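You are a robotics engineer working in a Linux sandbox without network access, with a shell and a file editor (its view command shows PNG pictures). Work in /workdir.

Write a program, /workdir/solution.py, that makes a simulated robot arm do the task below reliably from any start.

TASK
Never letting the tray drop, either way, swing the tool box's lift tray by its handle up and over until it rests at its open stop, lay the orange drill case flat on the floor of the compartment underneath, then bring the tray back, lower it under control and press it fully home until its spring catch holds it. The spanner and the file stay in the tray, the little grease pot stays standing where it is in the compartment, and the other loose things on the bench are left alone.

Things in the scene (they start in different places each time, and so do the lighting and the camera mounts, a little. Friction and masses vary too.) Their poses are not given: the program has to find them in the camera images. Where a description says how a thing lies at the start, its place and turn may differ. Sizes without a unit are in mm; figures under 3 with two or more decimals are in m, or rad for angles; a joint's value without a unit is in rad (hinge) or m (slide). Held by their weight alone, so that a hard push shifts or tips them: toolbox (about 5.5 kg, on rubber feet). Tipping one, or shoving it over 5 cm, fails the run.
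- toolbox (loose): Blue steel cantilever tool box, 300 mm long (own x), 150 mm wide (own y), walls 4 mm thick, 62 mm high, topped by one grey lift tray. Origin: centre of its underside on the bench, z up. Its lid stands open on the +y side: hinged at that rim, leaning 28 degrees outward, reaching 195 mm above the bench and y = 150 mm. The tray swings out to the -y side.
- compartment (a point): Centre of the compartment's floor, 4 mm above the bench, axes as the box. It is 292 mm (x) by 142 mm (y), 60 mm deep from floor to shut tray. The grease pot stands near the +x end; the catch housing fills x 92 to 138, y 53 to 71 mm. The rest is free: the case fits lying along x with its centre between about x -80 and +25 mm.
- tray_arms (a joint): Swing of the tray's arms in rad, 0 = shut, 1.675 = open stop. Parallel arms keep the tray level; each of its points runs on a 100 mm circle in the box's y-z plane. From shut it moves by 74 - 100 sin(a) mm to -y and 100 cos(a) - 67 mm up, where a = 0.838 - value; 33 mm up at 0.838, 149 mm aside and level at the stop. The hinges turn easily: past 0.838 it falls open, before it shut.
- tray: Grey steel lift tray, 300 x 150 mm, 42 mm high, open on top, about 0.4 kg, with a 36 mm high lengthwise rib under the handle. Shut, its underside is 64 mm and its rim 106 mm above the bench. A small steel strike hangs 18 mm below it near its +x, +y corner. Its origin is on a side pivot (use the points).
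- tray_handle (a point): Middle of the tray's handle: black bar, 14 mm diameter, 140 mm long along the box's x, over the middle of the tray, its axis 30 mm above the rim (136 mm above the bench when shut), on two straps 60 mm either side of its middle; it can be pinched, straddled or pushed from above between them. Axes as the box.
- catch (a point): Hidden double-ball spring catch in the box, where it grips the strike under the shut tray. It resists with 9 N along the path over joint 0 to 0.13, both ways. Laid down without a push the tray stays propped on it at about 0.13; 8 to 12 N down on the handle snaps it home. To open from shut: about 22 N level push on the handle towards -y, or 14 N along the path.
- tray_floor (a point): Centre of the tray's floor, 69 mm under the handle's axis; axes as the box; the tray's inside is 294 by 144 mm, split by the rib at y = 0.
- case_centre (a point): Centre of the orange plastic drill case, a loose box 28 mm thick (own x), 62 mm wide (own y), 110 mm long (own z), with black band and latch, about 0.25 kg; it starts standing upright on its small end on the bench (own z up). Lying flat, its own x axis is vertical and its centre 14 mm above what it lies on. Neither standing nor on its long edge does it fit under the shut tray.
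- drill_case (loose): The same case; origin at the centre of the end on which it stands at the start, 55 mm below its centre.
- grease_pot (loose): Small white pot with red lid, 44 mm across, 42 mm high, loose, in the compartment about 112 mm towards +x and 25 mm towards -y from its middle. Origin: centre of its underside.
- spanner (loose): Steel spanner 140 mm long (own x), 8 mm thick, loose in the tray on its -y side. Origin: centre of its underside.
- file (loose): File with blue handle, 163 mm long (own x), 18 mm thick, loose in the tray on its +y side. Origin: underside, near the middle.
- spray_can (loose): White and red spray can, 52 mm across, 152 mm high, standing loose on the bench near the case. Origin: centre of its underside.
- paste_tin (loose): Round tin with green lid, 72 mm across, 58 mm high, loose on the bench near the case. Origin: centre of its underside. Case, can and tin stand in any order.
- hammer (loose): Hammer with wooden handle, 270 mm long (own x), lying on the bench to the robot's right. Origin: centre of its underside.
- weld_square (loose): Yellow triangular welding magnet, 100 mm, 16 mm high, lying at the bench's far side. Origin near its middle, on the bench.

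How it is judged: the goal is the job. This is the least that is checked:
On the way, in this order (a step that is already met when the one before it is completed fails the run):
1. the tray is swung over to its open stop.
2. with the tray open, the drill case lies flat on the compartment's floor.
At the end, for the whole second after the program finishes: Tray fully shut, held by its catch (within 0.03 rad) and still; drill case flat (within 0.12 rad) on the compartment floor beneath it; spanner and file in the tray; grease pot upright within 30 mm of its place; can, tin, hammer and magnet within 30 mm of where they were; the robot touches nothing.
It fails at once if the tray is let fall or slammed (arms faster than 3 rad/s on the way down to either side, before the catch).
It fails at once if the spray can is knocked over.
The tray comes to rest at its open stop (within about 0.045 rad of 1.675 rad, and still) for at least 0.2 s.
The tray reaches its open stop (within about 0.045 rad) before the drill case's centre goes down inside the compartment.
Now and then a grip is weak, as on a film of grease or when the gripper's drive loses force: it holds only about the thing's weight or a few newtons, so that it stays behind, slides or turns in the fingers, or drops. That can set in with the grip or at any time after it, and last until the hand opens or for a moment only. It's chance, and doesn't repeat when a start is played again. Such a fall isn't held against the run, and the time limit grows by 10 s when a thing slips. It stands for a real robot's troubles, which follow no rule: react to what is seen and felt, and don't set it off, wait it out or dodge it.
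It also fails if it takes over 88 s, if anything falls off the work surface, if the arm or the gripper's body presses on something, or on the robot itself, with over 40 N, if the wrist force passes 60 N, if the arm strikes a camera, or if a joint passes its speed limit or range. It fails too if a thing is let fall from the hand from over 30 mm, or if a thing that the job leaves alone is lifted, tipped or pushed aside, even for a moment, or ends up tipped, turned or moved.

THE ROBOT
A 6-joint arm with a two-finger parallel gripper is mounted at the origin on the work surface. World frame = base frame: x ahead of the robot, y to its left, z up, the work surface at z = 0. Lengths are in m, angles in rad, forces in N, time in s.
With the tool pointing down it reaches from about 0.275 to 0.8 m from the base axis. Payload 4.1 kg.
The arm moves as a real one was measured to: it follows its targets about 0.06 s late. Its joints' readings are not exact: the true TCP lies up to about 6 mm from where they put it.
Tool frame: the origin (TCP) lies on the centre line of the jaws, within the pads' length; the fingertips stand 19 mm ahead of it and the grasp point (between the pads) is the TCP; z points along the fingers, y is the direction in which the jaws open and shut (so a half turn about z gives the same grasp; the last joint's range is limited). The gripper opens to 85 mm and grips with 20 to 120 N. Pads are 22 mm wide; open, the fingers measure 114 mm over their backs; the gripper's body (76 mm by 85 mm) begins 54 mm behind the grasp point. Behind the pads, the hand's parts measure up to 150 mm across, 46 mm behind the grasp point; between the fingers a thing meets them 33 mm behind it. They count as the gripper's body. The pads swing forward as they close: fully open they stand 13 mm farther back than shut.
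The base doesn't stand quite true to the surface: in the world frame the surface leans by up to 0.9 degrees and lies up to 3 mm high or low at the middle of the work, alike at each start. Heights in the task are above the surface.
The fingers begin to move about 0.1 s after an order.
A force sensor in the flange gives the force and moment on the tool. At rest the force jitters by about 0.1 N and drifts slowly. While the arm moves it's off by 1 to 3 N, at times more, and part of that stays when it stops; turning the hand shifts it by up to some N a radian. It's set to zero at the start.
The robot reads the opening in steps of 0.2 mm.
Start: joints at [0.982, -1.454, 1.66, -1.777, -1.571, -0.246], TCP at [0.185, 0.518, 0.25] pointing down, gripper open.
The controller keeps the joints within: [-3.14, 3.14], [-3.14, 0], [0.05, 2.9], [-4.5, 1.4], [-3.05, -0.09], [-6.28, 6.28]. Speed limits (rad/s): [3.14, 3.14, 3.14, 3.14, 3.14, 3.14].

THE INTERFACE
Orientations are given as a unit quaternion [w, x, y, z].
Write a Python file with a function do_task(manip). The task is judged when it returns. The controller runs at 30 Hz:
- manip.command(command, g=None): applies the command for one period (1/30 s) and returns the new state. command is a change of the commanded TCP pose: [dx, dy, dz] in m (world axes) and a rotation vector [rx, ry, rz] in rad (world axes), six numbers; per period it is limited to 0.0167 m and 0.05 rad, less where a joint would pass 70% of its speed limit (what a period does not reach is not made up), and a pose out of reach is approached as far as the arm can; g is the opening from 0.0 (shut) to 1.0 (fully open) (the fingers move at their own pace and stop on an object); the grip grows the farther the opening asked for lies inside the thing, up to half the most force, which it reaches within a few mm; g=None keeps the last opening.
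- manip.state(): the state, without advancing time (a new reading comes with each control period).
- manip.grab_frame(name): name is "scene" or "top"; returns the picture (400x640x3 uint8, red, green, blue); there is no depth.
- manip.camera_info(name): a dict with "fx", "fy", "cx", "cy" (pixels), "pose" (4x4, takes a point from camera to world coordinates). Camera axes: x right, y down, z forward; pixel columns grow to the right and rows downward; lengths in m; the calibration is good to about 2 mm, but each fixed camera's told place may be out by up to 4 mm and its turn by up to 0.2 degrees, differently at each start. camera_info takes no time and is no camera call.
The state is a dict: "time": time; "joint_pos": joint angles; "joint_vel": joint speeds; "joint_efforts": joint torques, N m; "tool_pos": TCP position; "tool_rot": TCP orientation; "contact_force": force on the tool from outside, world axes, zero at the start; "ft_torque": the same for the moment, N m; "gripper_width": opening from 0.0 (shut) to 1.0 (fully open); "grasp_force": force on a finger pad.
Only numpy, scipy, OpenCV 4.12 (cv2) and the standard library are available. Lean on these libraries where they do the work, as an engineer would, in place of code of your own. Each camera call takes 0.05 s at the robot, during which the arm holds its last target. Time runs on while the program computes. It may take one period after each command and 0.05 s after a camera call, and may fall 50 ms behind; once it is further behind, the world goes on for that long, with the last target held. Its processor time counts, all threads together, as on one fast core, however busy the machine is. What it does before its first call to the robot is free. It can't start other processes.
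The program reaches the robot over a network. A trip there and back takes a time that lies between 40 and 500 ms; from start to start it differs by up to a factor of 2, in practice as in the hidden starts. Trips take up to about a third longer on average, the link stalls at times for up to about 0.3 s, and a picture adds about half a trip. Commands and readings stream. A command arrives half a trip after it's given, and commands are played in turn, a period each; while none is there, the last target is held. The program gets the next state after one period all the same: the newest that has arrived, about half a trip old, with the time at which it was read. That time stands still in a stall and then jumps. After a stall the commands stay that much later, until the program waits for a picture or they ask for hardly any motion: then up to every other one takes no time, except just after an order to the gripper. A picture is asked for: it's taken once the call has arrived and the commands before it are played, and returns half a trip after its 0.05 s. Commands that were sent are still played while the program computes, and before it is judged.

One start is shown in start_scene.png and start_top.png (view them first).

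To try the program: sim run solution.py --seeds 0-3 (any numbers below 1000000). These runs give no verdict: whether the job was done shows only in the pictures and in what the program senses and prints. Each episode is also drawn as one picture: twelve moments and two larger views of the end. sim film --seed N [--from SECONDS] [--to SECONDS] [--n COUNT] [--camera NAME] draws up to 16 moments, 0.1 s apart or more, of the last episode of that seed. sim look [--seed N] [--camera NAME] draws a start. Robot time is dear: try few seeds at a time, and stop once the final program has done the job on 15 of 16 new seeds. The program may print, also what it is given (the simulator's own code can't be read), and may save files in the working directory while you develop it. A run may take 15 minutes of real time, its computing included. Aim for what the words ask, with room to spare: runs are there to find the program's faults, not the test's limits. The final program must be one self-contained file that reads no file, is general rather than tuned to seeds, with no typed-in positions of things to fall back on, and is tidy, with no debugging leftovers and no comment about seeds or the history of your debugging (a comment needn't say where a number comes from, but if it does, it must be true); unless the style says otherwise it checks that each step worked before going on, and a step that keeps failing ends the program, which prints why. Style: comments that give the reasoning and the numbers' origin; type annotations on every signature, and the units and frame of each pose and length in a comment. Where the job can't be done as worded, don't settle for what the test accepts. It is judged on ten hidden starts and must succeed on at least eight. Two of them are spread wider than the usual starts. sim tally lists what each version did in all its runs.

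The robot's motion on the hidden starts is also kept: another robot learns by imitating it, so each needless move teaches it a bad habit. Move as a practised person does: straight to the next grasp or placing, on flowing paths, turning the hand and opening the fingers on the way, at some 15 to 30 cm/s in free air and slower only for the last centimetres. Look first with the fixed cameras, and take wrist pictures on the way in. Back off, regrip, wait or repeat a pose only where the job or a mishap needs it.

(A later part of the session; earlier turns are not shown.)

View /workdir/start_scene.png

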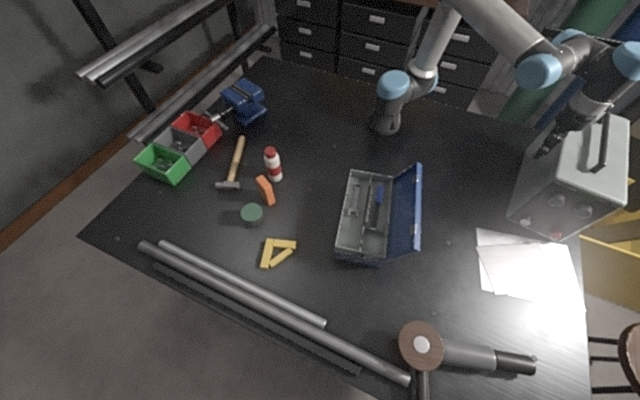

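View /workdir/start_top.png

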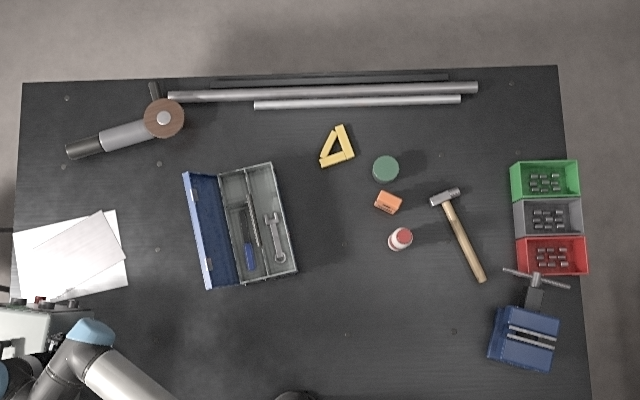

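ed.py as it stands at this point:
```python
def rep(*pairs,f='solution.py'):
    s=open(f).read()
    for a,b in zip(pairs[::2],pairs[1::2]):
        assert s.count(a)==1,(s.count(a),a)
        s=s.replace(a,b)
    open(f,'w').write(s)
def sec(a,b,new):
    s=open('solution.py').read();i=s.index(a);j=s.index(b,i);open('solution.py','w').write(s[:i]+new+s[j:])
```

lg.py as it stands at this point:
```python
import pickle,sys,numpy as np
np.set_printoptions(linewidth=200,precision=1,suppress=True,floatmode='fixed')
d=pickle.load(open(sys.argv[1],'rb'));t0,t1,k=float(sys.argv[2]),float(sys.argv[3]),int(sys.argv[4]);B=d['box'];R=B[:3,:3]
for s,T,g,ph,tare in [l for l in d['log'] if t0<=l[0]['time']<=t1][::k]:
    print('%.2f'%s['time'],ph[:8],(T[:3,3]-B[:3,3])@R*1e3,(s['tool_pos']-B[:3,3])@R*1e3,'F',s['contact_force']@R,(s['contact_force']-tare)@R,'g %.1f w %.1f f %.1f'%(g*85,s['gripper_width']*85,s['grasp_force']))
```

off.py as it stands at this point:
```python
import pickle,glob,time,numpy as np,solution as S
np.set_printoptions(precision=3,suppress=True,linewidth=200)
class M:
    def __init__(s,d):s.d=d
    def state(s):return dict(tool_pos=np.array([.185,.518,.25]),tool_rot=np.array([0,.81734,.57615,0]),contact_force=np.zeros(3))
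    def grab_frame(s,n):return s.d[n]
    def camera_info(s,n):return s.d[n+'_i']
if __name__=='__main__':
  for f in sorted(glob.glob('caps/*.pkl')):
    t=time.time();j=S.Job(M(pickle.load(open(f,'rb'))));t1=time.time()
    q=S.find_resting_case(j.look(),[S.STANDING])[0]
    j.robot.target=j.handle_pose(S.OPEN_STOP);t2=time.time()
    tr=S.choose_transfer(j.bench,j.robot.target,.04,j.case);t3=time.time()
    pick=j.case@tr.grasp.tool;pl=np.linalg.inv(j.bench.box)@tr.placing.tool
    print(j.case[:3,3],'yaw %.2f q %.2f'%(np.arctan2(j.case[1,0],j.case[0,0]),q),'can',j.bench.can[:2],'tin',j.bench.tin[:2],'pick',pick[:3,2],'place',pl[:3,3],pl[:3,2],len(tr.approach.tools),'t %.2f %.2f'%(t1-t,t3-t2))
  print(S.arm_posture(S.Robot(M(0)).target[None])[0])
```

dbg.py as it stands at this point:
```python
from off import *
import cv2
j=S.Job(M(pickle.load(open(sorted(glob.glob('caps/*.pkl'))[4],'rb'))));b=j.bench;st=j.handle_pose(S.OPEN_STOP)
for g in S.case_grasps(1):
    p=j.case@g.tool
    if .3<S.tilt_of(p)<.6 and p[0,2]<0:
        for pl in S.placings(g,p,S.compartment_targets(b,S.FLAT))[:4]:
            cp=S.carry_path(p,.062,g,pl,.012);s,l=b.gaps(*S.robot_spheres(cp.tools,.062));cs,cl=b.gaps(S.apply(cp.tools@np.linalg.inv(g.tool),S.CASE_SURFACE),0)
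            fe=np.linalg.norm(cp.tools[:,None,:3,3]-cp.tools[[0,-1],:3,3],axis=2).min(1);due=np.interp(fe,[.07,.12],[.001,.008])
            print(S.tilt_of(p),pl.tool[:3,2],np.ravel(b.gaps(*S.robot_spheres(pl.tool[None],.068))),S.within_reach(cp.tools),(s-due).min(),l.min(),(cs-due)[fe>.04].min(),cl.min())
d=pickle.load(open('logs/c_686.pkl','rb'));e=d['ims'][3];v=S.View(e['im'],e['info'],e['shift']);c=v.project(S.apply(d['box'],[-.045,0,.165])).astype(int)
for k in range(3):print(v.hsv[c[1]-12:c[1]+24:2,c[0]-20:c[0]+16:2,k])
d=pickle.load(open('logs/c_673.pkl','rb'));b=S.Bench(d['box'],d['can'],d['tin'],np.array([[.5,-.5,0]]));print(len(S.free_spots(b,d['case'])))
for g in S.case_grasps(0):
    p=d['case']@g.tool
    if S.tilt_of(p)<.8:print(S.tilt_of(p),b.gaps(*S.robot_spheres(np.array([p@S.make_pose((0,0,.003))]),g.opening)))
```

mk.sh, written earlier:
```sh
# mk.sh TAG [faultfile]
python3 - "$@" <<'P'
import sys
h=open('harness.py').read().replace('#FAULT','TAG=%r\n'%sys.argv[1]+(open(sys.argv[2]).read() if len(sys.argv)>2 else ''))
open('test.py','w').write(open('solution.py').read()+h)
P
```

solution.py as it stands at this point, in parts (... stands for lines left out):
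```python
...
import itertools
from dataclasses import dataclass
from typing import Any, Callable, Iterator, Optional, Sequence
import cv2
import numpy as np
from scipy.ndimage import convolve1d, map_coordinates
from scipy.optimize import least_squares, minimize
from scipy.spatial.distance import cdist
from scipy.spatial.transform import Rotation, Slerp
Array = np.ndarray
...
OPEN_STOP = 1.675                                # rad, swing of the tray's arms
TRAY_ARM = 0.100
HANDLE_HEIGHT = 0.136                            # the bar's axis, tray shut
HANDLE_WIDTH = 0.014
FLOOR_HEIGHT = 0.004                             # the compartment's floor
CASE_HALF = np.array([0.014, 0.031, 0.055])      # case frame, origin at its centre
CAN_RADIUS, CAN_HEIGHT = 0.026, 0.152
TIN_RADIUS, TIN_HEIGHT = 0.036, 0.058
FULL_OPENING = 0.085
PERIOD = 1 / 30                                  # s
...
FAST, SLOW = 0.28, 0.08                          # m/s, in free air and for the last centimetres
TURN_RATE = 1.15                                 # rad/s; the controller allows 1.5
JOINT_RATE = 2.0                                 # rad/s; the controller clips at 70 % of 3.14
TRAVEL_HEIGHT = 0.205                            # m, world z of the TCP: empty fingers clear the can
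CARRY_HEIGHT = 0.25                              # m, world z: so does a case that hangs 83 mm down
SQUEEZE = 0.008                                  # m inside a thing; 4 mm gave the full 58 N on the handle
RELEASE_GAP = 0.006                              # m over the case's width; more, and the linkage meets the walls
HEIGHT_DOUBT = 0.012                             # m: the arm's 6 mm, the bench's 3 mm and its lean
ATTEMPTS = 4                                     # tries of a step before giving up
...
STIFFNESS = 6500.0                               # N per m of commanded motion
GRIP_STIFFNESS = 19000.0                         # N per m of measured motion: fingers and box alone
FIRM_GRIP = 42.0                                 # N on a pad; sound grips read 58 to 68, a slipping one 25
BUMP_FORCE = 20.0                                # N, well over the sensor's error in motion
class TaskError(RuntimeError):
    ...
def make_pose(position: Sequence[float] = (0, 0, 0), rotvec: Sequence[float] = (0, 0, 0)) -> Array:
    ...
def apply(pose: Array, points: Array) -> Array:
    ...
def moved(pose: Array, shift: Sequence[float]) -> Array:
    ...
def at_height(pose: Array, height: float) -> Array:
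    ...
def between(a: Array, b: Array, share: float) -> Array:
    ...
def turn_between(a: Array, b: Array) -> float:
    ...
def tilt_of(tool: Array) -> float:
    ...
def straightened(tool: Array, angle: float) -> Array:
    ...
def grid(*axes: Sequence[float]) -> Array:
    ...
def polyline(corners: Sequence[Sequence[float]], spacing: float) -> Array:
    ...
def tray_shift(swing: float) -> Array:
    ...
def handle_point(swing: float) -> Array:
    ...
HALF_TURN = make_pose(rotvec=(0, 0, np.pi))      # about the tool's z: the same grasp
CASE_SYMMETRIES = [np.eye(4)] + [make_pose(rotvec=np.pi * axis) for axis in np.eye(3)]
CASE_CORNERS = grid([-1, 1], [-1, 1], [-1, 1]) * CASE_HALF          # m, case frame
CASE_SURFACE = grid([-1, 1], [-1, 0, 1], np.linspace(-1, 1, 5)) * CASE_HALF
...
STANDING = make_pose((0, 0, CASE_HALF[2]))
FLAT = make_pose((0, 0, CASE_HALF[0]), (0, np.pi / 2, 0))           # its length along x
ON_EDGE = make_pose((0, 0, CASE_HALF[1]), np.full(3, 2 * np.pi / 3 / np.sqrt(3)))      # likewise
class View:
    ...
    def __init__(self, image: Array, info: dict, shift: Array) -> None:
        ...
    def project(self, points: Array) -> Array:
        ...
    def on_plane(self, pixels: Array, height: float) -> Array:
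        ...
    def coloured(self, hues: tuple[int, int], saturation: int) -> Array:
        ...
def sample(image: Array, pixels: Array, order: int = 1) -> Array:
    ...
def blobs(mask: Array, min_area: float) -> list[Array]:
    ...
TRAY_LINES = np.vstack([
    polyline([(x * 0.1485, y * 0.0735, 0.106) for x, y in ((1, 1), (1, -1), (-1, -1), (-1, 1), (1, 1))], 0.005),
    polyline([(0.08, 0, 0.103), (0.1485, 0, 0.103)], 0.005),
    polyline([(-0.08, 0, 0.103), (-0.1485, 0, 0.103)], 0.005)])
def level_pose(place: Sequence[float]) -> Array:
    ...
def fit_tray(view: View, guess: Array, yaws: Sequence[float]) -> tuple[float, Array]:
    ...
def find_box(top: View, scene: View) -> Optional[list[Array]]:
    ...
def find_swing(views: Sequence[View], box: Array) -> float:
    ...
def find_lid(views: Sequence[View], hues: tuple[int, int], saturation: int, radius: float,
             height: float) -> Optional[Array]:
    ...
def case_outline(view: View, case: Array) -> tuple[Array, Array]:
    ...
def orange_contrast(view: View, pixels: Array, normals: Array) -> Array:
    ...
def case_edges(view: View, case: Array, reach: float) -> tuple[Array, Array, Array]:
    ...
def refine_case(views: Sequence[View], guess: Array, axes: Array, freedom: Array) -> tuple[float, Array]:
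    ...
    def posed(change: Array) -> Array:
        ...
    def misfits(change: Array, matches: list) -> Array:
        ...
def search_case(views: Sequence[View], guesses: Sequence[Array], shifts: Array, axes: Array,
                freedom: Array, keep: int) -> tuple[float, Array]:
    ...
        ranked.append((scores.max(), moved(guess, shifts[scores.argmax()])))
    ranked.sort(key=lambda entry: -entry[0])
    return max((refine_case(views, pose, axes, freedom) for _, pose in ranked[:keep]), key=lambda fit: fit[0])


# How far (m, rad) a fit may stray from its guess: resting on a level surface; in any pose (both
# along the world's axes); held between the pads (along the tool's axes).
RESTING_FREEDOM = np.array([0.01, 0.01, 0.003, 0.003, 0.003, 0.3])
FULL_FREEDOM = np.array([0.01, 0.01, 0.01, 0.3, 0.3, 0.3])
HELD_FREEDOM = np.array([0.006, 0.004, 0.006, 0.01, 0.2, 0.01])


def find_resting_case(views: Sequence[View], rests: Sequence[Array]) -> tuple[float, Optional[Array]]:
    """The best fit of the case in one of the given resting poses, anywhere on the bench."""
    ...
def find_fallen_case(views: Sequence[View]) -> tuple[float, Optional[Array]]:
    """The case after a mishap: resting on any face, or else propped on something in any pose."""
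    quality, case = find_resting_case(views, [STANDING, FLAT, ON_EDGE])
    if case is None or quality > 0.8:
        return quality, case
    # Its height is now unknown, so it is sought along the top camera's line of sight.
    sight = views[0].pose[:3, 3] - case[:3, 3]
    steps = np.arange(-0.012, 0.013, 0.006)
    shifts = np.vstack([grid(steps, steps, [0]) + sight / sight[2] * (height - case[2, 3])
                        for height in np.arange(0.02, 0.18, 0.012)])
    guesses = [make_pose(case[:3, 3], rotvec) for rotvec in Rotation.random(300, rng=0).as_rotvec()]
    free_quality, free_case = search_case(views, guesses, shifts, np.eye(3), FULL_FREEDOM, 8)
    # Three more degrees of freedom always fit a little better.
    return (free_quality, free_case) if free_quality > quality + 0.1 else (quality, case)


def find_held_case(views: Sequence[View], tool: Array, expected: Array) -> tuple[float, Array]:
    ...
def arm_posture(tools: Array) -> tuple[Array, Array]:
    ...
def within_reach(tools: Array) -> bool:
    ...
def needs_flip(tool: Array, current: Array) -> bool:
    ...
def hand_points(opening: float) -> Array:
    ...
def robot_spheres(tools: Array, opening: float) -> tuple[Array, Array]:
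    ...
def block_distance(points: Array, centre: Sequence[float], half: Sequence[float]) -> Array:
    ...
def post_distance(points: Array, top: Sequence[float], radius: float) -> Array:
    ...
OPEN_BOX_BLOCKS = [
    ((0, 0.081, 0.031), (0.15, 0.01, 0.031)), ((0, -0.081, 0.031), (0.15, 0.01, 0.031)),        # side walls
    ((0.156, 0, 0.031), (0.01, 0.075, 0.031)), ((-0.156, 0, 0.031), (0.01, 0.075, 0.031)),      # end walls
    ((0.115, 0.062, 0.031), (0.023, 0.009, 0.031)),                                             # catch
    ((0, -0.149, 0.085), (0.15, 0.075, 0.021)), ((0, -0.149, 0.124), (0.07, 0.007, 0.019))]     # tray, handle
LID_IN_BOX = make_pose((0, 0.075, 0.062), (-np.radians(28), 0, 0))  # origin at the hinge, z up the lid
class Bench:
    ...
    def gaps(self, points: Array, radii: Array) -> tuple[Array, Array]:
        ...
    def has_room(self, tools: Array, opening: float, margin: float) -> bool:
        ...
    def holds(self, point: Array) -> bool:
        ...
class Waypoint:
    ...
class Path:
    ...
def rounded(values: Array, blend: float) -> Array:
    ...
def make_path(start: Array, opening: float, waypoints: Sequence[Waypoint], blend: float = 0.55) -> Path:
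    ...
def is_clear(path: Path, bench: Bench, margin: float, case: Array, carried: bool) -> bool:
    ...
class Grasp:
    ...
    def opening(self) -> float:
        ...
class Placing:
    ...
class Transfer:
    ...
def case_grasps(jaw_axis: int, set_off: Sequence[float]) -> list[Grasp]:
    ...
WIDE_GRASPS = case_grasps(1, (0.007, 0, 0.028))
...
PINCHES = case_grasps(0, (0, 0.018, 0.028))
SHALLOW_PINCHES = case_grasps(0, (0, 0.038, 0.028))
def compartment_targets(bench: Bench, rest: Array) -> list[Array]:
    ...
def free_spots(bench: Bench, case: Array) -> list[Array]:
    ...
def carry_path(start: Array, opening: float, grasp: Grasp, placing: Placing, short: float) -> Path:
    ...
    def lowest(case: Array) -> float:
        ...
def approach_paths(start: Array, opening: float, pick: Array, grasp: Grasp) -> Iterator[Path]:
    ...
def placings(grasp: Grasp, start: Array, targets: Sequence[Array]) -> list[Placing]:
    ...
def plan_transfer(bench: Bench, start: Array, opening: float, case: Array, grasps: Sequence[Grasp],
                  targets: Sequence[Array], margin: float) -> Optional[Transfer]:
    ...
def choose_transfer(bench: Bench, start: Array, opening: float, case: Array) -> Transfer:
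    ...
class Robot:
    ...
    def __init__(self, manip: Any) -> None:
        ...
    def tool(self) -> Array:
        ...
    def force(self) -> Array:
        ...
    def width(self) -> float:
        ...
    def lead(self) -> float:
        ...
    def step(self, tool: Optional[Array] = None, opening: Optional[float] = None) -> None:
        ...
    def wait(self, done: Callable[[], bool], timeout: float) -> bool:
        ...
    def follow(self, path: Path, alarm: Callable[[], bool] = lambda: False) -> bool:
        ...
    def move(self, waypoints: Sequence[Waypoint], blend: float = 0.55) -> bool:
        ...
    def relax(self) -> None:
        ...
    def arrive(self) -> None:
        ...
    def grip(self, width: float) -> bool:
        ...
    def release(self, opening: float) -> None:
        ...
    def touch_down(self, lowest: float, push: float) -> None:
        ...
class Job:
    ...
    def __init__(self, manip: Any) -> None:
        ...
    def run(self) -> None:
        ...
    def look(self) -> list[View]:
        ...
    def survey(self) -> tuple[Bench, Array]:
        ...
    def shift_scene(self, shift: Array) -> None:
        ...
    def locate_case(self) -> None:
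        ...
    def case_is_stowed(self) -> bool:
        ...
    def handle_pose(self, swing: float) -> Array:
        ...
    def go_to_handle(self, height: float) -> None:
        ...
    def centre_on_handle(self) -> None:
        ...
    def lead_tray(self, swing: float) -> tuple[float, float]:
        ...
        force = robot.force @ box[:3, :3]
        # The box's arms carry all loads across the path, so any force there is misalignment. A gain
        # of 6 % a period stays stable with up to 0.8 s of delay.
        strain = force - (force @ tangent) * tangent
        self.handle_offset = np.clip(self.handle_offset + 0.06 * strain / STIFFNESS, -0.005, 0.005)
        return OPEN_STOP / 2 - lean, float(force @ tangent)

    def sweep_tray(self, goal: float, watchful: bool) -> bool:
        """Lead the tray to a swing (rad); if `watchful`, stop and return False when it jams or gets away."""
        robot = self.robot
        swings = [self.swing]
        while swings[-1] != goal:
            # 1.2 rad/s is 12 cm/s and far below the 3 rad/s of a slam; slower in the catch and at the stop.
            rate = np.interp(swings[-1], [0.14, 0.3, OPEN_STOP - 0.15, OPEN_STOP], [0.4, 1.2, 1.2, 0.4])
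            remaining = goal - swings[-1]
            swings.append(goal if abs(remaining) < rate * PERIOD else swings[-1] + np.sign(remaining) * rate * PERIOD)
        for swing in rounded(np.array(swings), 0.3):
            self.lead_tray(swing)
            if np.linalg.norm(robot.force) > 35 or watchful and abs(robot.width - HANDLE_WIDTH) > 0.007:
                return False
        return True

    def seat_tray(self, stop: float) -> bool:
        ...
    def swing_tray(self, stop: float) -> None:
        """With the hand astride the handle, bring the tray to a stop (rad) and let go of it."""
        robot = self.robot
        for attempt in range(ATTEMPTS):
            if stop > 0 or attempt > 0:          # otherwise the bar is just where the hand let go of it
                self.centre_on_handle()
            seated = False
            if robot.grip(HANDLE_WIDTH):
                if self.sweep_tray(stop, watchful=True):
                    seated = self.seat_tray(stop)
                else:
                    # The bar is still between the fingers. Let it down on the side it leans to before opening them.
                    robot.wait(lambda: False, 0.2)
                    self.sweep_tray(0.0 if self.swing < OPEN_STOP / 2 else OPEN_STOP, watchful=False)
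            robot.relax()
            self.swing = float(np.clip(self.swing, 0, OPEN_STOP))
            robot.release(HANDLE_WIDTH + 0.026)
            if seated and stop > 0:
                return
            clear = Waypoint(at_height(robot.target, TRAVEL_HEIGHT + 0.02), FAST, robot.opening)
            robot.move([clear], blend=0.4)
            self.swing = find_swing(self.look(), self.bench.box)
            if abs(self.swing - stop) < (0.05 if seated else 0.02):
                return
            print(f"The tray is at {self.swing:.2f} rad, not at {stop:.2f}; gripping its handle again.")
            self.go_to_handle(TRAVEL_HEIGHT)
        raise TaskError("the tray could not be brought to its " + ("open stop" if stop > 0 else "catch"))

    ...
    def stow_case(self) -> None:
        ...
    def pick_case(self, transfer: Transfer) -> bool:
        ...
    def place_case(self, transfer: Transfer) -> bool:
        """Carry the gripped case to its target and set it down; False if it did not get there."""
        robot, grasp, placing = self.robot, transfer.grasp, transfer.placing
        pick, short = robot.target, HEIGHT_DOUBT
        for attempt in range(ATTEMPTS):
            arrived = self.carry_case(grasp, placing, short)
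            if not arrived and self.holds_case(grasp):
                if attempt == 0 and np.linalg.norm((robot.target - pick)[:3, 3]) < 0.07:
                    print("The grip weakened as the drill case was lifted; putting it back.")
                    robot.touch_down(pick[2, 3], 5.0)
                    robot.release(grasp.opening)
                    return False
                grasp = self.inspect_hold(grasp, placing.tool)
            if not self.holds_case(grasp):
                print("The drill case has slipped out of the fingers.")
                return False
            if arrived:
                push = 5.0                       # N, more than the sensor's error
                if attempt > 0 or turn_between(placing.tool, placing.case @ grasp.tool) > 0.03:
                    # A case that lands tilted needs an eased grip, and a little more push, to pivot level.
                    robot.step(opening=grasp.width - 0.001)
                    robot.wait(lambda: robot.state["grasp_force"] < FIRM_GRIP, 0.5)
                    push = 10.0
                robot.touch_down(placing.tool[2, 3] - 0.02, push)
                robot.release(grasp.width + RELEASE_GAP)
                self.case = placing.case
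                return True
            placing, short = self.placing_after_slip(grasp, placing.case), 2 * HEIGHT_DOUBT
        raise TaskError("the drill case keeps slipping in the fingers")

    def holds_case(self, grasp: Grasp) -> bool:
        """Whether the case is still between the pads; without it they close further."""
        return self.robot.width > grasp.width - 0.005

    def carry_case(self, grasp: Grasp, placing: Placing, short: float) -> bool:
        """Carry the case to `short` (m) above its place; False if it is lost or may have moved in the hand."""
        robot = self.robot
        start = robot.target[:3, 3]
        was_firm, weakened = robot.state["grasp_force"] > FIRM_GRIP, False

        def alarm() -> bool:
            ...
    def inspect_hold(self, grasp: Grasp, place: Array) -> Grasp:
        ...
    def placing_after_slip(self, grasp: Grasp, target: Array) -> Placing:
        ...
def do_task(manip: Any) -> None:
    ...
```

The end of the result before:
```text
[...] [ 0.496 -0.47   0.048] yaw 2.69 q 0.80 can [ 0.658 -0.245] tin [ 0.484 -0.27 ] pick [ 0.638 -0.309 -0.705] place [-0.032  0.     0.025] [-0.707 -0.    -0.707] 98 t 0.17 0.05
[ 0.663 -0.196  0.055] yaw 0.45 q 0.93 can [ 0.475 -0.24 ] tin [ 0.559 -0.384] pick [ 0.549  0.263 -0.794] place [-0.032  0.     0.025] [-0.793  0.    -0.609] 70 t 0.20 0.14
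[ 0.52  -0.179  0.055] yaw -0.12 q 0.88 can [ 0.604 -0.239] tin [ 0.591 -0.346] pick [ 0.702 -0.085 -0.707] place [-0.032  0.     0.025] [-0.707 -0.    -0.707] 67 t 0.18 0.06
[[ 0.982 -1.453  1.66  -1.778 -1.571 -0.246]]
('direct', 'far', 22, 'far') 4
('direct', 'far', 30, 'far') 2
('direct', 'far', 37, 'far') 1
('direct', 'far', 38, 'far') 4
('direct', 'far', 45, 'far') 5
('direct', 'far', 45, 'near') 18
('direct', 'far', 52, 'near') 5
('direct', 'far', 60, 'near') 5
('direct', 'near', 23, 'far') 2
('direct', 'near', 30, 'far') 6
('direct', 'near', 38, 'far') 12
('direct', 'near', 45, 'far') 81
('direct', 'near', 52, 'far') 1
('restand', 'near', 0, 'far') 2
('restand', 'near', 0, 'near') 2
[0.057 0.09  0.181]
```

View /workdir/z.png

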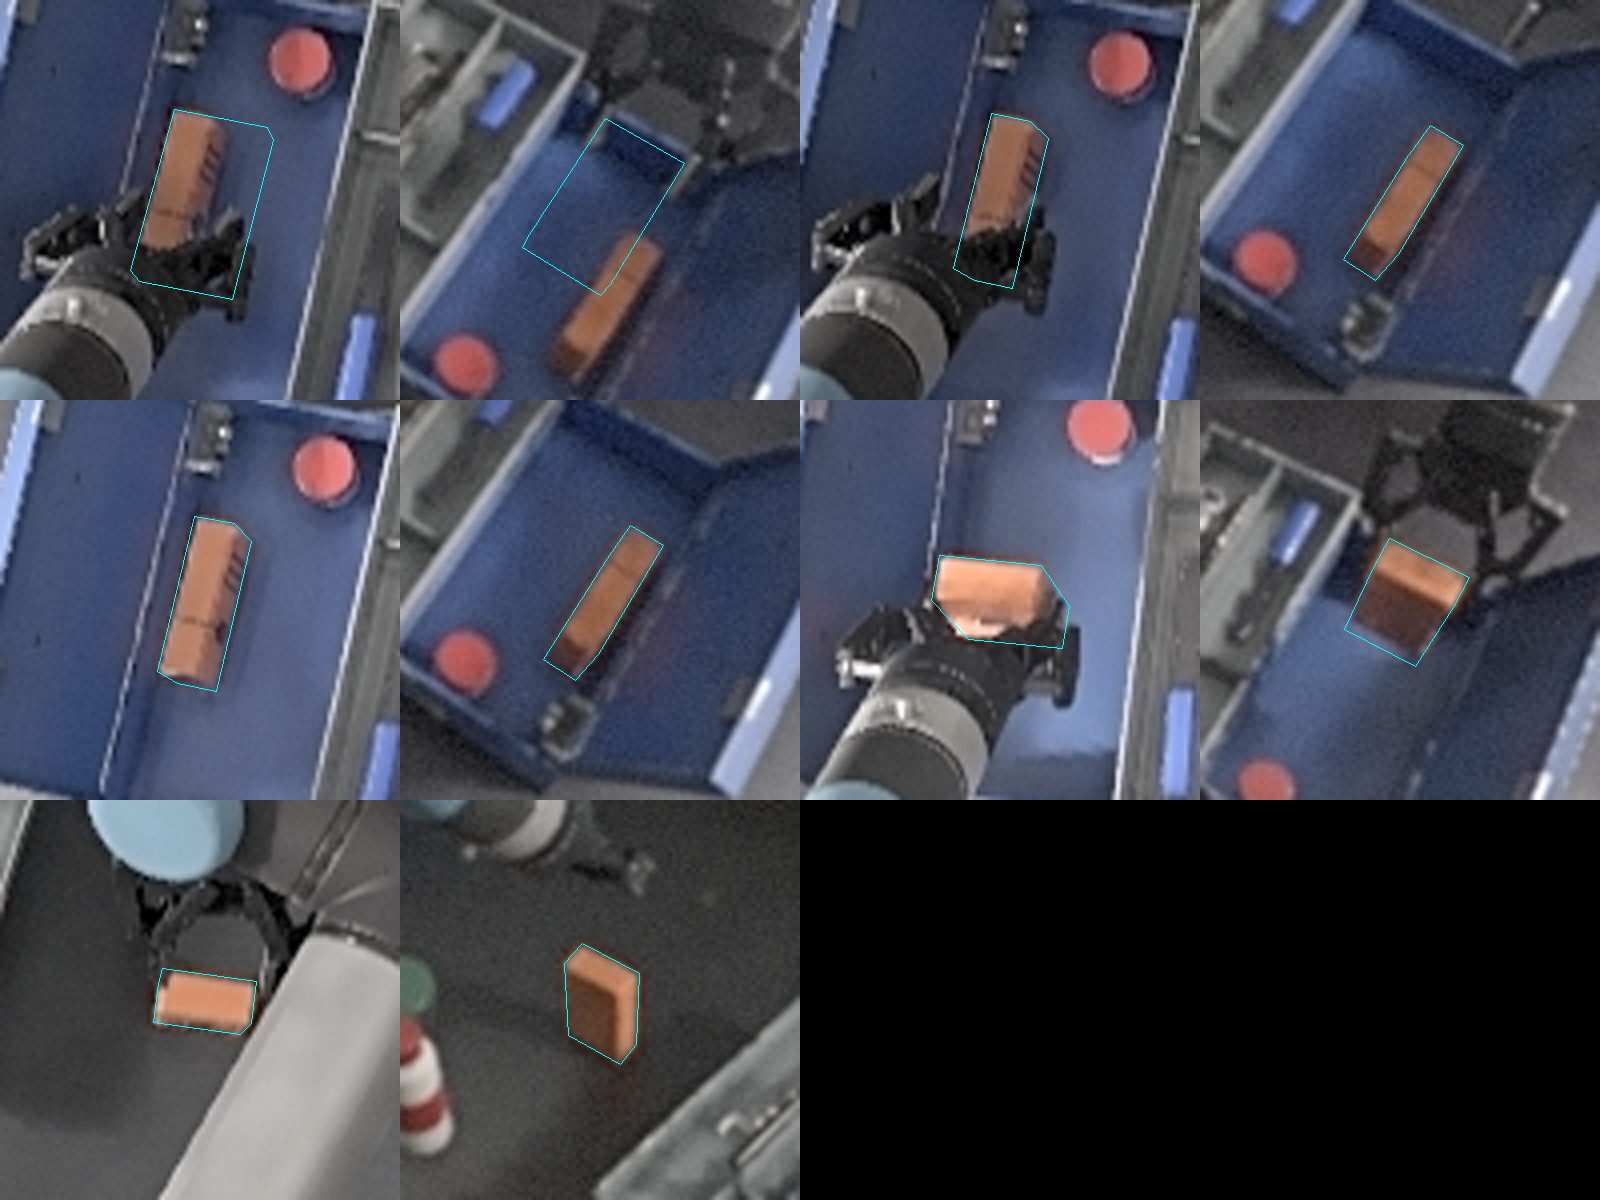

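```bash
cd /workdir; python3 - <<'E'
from ed import *
rep('RESTING_FREEDOM = np.array([0.01, 0.01, 0.003,','RESTING_FREEDOM = np.array([0.01, 0.01, 0.0015,',
'''    quality, case = find_resting_case(views, [STANDING, FLAT, ON_EDGE])
''','''    either_floor = (0, 0, FLOOR_HEIGHT / 2)      # the bench or the compartment's
    quality, case = find_resting_case(views, [moved(rest, either_floor) for rest in (STANDING, FLAT, ON_EDGE)])
''')
E
cat > f2.py <<'E'
def _fault(s):
    r=s.job.robot
    if not s.used and s.phase[-1:]==['carry_case'] and r.target[2,3]>.235:s.used=True;s.n=8
    if s.n>0:s.n-=1;return .068/.085
E
cat > f3.py <<'E'
def _fault(s):
    # handle: fingers give way early in the opening and late in the closing; case: weak from the lift until opened
    r=s.job.robot;ph=s.phase[-1:];d=s.__dict__
    if s.g>.3 and d.get('h') or s.g>.75 and d.get('c'):d['h']=d['c']=0
    if ph==['sweep_tray'] and 'a' not in d and s.job.swing>.03:d['a']=1;d['h']=1;s.n=0
    if ph==['sweep_tray'] and d.get('b') and 'e' not in d and s.job.swing<.5:d['e']=1;d['h']=1;s.n=0
    if ph==['carry_case'] and 'b' not in d and r.target[2,3]>.086:d['b']=1;d['c']=1
    if d.get('h'):s.n+=1;return min(.014+s.n*.0012,.038)/.085
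    if d.get('c'):return .0612/.085
E
sh mk.sh d f2.py; sim run test.py --seeds 8-9;sh mk.sh e f3.py; sim run test.py --seeds 10
```

```text
seed 8: ran (33.01 s, 0.33 s of it while the program computed)
  peaks (forces smoothed over 0.04 s; joint_speed as a share of its limit): {'wrist_N': 21.45, 'joint_speed': 0.48}
  printed:
        0.0-  0.6 survey  F0 (array([0.5568, 0.201 ]), array([ 0.5609, -0.411 ,  0.0552]))
        0.6-  3.5 go_to_handle  F6 
        4.8-  4.8 shift_scene  F0 6.659992768464625
        3.5-  5.0 centre_on_handle  F9 
        5.5-  7.5 sweep_tray True F17 grip min 58
        7.5-  8.0 seat_tray True F10 (np.float64(1.681), array([ 1.3894, -0.1154, -0.6443]))
        8.5- 12.0 pick_case True F3 (array([ 0.7042,  0.0691, -0.7066]), array([-0.6967, -0.1211, -0.7071]), 0.06051422716627635)
       12.0- 13.8 carry_case False F4 grip min 0
    The drill case has slipped out of the fingers.
       12.0- 13.8 place_case False F4 
             find_fallen_case q 0.93
       14.4- 15.1 locate_case  F0 [-0.0001 -0.5941 -0.8044  0.7606  0.0002 -0.8044  0.5941 -0.4048 -1.     -0.0001  0.0002  0.0136]
    The drill case is not yet flat in the compartment; grasping it again.
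       15.1- 17.8 pick_case True F3 (array([ 0.1049, -0.0774, -0.9915]), array([ 0.1286,  0.0223, -0.9914]), 0.06035199063231851)
       17.8- 22.8 carry_case True F7 grip min 71
       22.8- 24.1 touch_down  F14 dz 2.5
       17.8- 24.4 place_case True F25 
       24.4- 26.6 go_to_handle  F2 
             refine_case q 0.77[3.6361 0.6743 3.0466]
       27.6- 29.6 sweep_tray True F9 grip min 58
       29.6- 30.0 seat_tray True F19 (np.float64(-0.024), array([0.0348, 0.0593, 0.4045]))
             find_swing 0.00
    Done: the drill case lies flat under the shut tray.
    /workdir/logs/d_034.pkl
seed 9: ran (20.27 s, 1.09 s of it while the program computed)
  peaks (forces smoothed over 0.04 s; joint_speed as a share of its limit): {'wrist_N': 16.07, 'joint_speed': 0.55}
  printed:
        0.0-  0.5 survey  F0 (array([0.517 , 0.1431]), array([ 0.6537, -0.2711,  0.0543]))
        0.5-  3.5 go_to_handle  F3 
        5.0-  5.0 shift_scene  F0 1.5965177127313481
        3.5-  5.2 centre_on_handle  F8 
        5.5-  7.6 sweep_tray True F17 grip min 58
        7.6-  7.9 seat_tray True F8 (np.float64(1.682), array([ 1.0754, -0.1113, -0.3901]))
        8.4- 11.2 pick_case True F3 (array([-0.5738, -0.2033, -0.7933]), array([-0.7824, -0.1314, -0.6088]), 0.060838700234192036)
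       11.2- 12.9 carry_case False F6 grip min 0
    The drill case has slipped out of the fingers.
       11.2- 12.9 place_case False F6 
             find_fallen_case q 0.50
             find_fallen_case q 0.94
       13.5- 18.7 locate_case  F7 [ 0.     -0.8737 -0.4865  0.6728 -0.     -0.4865  0.8737 -0.296  -1.     -0.     -0.      0.0142]
    The drill case is not yet flat in the compartment; grasping it again.
    Gave up: there is no room to grasp the drill case where it is.
    /workdir/logs/d_380.pkl
seed 8 drawn, picture: /workdir/pics/film_20_8.png
seed 9 drawn, picture: /workdir/pics/film_20_9.png
2 run
seed 10: ran (43.2 s, 0.08 s of it while the program computed)
  peaks (forces smoothed over 0.04 s; joint_speed as a share of its limit): {'wrist_N': 23.84, 'joint_speed': 0.39}
  printed:
        0.0-  0.4 survey  F0 (array([0.5648, 0.1454]), array([ 0.5364, -0.3445,  0.0554]))
        0.4-  3.5 go_to_handle  F6 
        5.7-  5.7 shift_scene  F0 0.6350738044466538
        3.5-  5.8 centre_on_handle  F5 
        6.3-  7.2 sweep_tray False F17 grip min 1
        7.4-  8.4 sweep_tray True F5 grip min 0
             find_swing 0.11
    The tray is at 0.11 rad, not at 1.68; gripping its handle again.
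        9.8- 10.8 go_to_handle  F3 
       13.2- 13.2 shift_scene  F0 0.1813119135467699
       10.8- 13.3 centre_on_handle  F1 
       13.8- 15.7 sweep_tray True F8 grip min 58
       15.7- 15.9 seat_tray True F8 (np.float64(1.678), array([ 1.5113, -0.1706, -1.4054]))
       16.4- 19.3 pick_case True F18 (array([-0.6105, -0.3549, -0.7081]), array([ 0.6912, -0.1494, -0.7071]), 0.060838700234192036)
       19.3- 22.3 carry_case False F5 grip min 30
             find_held_case q 0.57 turn 0.28[ 4.5149 -1.0253 -5.0061]
    The drill case has turned by 0.28 rad in the fingers.
       22.3- 23.4 inspect_hold  F2 
       23.4- 25.0 carry_case True F2 grip min 30
       25.1- 29.4 touch_down  F15 dz -2.4
       19.3- 29.7 place_case True F20 
       29.7- 31.9 go_to_handle  F3 
             refine_case q 0.75[ 4.349  -1.3404  3.4506]
       32.8- 34.6 sweep_tray False F10 grip min 0
       34.8- 35.3 sweep_tray True F1 grip min 0
             find_swing 0.12
    The tray is at 0.12 rad, not at 0.00; gripping its handle again.
       36.6- 37.6 go_to_handle  F2 
       39.2- 39.2 shift_scene  F0 0.47768548328276556
       37.6- 39.3 centre_on_handle  F2 
       39.4- 40.0 sweep_tray True F8 grip min 3
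       40.0- 40.3 seat_tray True F18 (np.float64(-0.019), array([ 0.0758, -0.4424, -0.4433]))
             find_swing 0.00
    Done: the drill case lies flat under the shut tray.
    /workdir/logs/e_652.pkl
seed 10 drawn, picture: /workdir/pics/film_21_10.png
1 run
```

```bash
cd /workdir; python3 lg.py logs/e_652.pkl 3.5 6 4|cut -c1-150; python3 lg.py logs/e_652.pkl 19.2 20.2 2; python3 lg.py logs/e_652.pkl 39 39.8 2; cat > dbg.py <<'E'
from off import *
d=pickle.load(open('logs/d_380.pkl','rb'));b=S.Bench(d['box'],d['can'],d['tin'],np.array([[.5,-.5,0]]));print(d['case'],b.can,b.tin)
for g in S.WIDE_GRASPS:
    p=d['case']@g.tool
    if S.tilt_of(p)<1:print(S.tilt_of(p),p[:3,3],S.within_reach(p[None]),b.gaps(*S.robot_spheres(np.array([p@S.make_pose((0,0,.003))]),g.opening)))
E
python3 dbg.py
```

View /workdir/pics/film_20_9.png

```text
3.50 centre_o [  0.0  -1.3 136.0] [ -0.0  -1.3 138.8] F [ 1.6  1.9 -0.2] [0.1 0.2 0.1] g 34.0 w 40.1 f 0.0
3.62 centre_o [  0.0  -1.3 136.0] [ -0.1  -1.3 136.3] F [1.6 2.1 0.1] [0.0 0.3 0.4] g 34.0 w 40.1 f 0.0
3.77 centre_o [  0.0  -1.3 136.0] [ -0.0  -1.3 136.0] F [1.6 1.8 0.5] [-0.1 -0.1  0.3] g 34.0 w 39.4 f 0.0
3.90 centre_o [  0.0  -1.3 136.0] [  0.0  -1.3 136.0] F [1.8 1.8 0.1] [ 0.2  0.0 -0.2] g 31.8 w 34.1 f 0.0
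4.03 centre_o [  0.0  -1.3 136.0] [ -0.0  -1.3 136.0] F [1.7 1.9 0.2] [-0.1  0.0 -0.0] g 29.1 w 34.1 f 0.0
4.17 centre_o [  0.0  -1.3 136.0] [  0.0  -1.3 136.1] F [1.8 1.9 0.5] [-0.0 -0.0  0.2] g 28.0 w 32.6 f 0.0
4.31 centre_o [  0.0  -1.3 136.0] [  0.0  -1.3 136.1] F [1.8 1.8 0.3] [-0.0 -0.1 -0.0] g 25.5 w 29.4 f 0.0
4.43 centre_o [  0.0  -1.3 136.0] [ -0.0  -1.3 136.0] F [1.9 1.7 0.2] [ 0.1 -0.2 -0.1] g 24.0 w 28.7 f 0.0
4.57 centre_o [  0.0  -1.3 136.0] [  0.0  -1.3 136.0] F [1.6 1.8 0.2] [-0.2  0.0 -0.1] g 21.7 w 26.3 f 0.0
4.68 centre_o [  0.0  -1.3 136.0] [  0.0  -1.3 136.0] F [1.6 1.8 0.2] [-0.2 -0.0 -0.2] g 19.3 w 24.2 f 0.0
4.80 centre_o [  0.0  -1.3 136.0] [  0.0  -1.3 136.0] F [1.7 1.7 0.3] [-0.0 -0.1  0.0] g 18.0 w 23.0 f 0.0
4.80 centre_o [  0.0  -1.3 136.0] [  0.0  -1.3 136.0] F [1.7 1.7 0.3] [-0.0 -0.0  0.0] g 18.0 w 23.0 f 0.0
5.10 centre_o [  0.0  -1.3 136.0] [ -0.0  -1.3 136.0] F [1.6 1.9 0.3] [-0.1  0.2  0.0] g 17.3 w 19.0 f 0.0
5.24 centre_o [  0.0  -1.3 136.0] [  0.0  -1.3 136.0] F [1.6 1.8 0.3] [-0.1 -0.0  0.1] g 14.4 w 18.5 f 0.0
5.37 centre_o [  0.0  -1.3 136.0] [  0.0  -1.3 136.0] F [1.8 1.8 0.3] [ 0.1 -0.0 -0.0] g 13.0 w 18.0 f 0.0
5.49 centre_o [  0.0  -1.3 136.0] [  0.0  -1.3 136.0] F [1.5 1.8 0.3] [-0.1  0.1  0.0] g 13.0 w 18.0 f 0.0
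5.54 centre_o [  0.0  -1.3 136.0] [ -0.0  -1.3 136.0] F [1.7 1.7 0.3] [ 0.0 -0.0 -0.0] g 12.0 w 17.0 f 0.0
5.76 centre_o [  0.0  -1.1 136.0] [  0.0  -0.9 136.1] F [2.2 5.9 0.1] [ 0.4  3.6 -0.1] g 13.3 w 13.3 f 14.9
5.90  [  0.0  -0.7 136.0] [ -0.0  -0.8 136.1] F [2.3 5.9 0.1] [ 0.4  2.9 -0.1] g 6.0 w 13.3 f 15.1
19.22 pick_cas [  80.8 -480.6   83.4] [  80.9 -480.7   83.4] F [ 2.1 -0.0  1.8] [ 2.3 -0.6  1.6] g 54.0 w 68.5 f 0.7
19.27 pick_cas [  80.8 -480.6   83.4] [  80.9 -480.8   83.6] F [-3.6 -1.7 18.0] [-3.4 -2.3 17.8] g 54.0 w 60.8 f 64.5
19.36 carry_ca [  80.8 -480.6   83.4] [  81.0 -480.7   83.9] F [0.4 1.2 4.9] [0.5 0.6 4.5] g 54.0 w 60.7 f 65.9
19.41 carry_ca [  80.8 -480.6   83.8] [  81.0 -480.7   83.8] F [0.5 1.2 5.3] [0.5 0.5 4.3] g 54.0 w 60.7 f 65.9
19.47 carry_ca [  80.8 -480.6   85.5] [  81.0 -480.7   83.9] F [0.4 1.0 5.2] [0.4 0.3 3.7] g 54.0 w 60.7 f 65.9
19.56 carry_ca [  80.8 -480.6   89.7] [  81.0 -480.7   83.9] F [0.2 0.3 0.7] [ 0.1 -0.5 -1.3] g 54.0 w 60.7 f 65.5
19.62 carry_ca [  80.8 -480.6   97.1] [  80.7 -480.5   84.5] F [-0.7  0.7 -2.3] [-0.8 -0.1 -3.9] g 54.0 w 60.7 f 65.3
19.69 carry_ca [  80.8 -480.6  108.2] [  80.6 -480.5   87.2] F [ 0.0  1.0 -2.4] [ 0.0  0.3 -3.5] g 54.0 w 60.7 f 65.3
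19.75 carry_ca [  80.8 -480.6  122.6] [  80.6 -480.5   91.9] F [-0.4  0.9 -3.7] [-0.4  0.1 -4.2] g 54.0 w 60.7 f 65.3
19.82 carry_ca [  80.8 -480.6  139.5] [  80.6 -480.4  100.7] F [-0.5  0.9 -1.7] [-0.4  0.0 -1.6] g 54.0 w 61.3 f 32.7
19.89 carry_ca [  80.8 -480.6  157.6] [  80.7 -480.4  114.9] F [ 0.1  0.3 -2.6] [ 0.1 -0.5 -2.3] g 54.0 w 61.3 f 30.1
19.95 carry_ca [  80.8 -480.6  176.1] [  80.7 -480.4  128.6] F [ 0.3 -0.5 -2.7] [ 0.3 -1.2 -2.1] g 54.0 w 61.3 f 30.1
20.02 carry_ca [  80.7 -480.2  194.2] [  80.8 -480.4  148.4] F [-0.9 -1.2 -2.2] [-1.0 -1.7 -1.3] g 54.0 w 61.3 f 30.1
20.09 carry_ca [  80.3 -478.5  211.0] [  80.9 -480.4  167.0] F [-0.4  0.8 -4.4] [-0.4  0.4 -3.3] g 54.0 w 61.3 f 30.1
20.15 carry_ca [  79.4 -474.4  225.4] [  80.8 -480.3  183.3] F [-0.5  1.4 -3.2] [-0.4  0.9 -1.8] g 54.0 w 61.3 f 30.1
39.00 centre_o [  0.3  -9.5 143.9] [  0.3  -9.5 144.0] F [1.1 2.0 0.0] [-0.1  0.2  0.0] g 13.7 w 18.2 f 0.0
39.06 centre_o [  0.3  -9.5 143.9] [  0.3  -9.5 144.0] F [ 1.1  1.7 -0.1] [-0.1 -0.1 -0.1] g 12.4 w 16.9 f 0.0
39.13 centre_o [  0.3  -9.5 143.9] [  0.3  -9.5 144.0] F [1.1 1.7 0.1] [-0.1 -0.1  0.1] g 11.1 w 15.7 f 0.0
39.19 centre_o [  0.3  -9.5 143.9] [  0.3  -9.5 144.0] F [1.4 3.6 0.0] [ 0.2  1.8 -0.0] g 11.0 w 14.3 f 0.9
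39.29 centre_o [  0.3  -9.3 143.9] [  0.3  -9.3 144.0] F [1.4 3.2 0.2] [0.2 1.2 0.2] g 12.9 w 13.5 f 11.7
39.33 centre_o [  0.3  -9.1 143.9] [  0.3  -9.3 144.0] F [1.3 3.1 0.8] [0.0 1.0 0.7] g 14.0 w 13.0 f 25.3
39.41 sweep_tr [  0.3  -9.0 143.9] [  0.3  -9.2 144.1] F [0.7 2.9 1.8] [-0.6  0.7  1.7] g 6.0 w 12.2 f 57.0
39.49 sweep_tr [  0.3  -9.0 143.9] [  0.2  -9.1 144.1] F [0.2 1.1 1.5] [-1.1 -1.1  1.4] g 6.0 w 12.0 f 58.3
39.56 sweep_tr [  0.2  -8.7 143.7] [  0.2  -9.1 144.0] F [1.3 1.0 0.0] [ 0.0 -1.2 -0.1] g 6.0 w 13.6 f 8.2
39.62 sweep_tr [  0.2  -7.7 142.8] [  0.2  -9.1 143.9] F [0.2 0.9 2.3] [-1.1 -1.3  2.2] g 6.0 w 12.8 f 28.8
39.66 sweep_tr [  0.2  -6.0 141.2] [  0.3  -9.0 144.0] F [0.2 0.6 0.9] [-1.0 -1.6  0.8] g 6.0 w 12.0 f 58.3
39.75 sweep_tr [  0.2  -4.1 139.4] [  0.3  -8.4 143.4] F [-1.6 -2.3  4.8] [-2.9 -4.5  4.8] g 6.0 w 12.0 f 58.7
[[ 0.    -0.874 -0.486  0.673]
 [-0.    -0.486  0.874 -0.296]
 [-1.    -0.    -0.     0.014]
 [ 0.     0.     0.     1.   ]] [ 0.65  -0.383  0.152] [ 0.462 -0.225  0.058]
0.916273173844234 [ 0.686 -0.32   0.021] False (array([0.006]), array([-0.001]))
0.7853734799477722 [ 0.686 -0.32   0.021] False (array([0.006]), array([-0.004]))
0.6544737860522548 [ 0.686 -0.32   0.021] False (array([0.006]), array([-0.007]))
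0.5235740921584175 [ 0.686 -0.32   0.021] True (array([0.007]), array([-0.008]))
0.39267439826797057 [ 0.686 -0.32   0.021] True (array([0.008]), array([-0.009]))
0.26177470438602896 [ 0.686 -0.32   0.021] True (array([0.009]), array([-0.009]))
0.13087501053816017 [ 0.673 -0.296  0.021] True (array([0.01]), array([0.003]))
2.5219650743614766e-05 [ 0.673 -0.296  0.021] True (array([0.011]), array([0.007]))
0.13092437746423188 [ 0.673 -0.296  0.021] True (array([0.01]), array([0.013]))
0.2618240713121298 [ 0.659 -0.271  0.021] True (array([0.009]), array([0.046]))
0.39272376519407576 [ 0.659 -0.271  0.021] True (array([0.008]), array([0.052]))
0.523623459084525 [ 0.659 -0.271  0.021] True (array([0.007]), array([0.027]))
0.6545231529783635 [ 0.659 -0.271  0.021] True (array([-0.005]), array([-0.001]))
0.7854228468738813 [ 0.659 -0.271  0.021] True (array([-0.038]), array([-0.032]))
0.9163225407703435 [ 0.659 -0.271  0.021] True (array([-0.072]), array([-0.066]))
```

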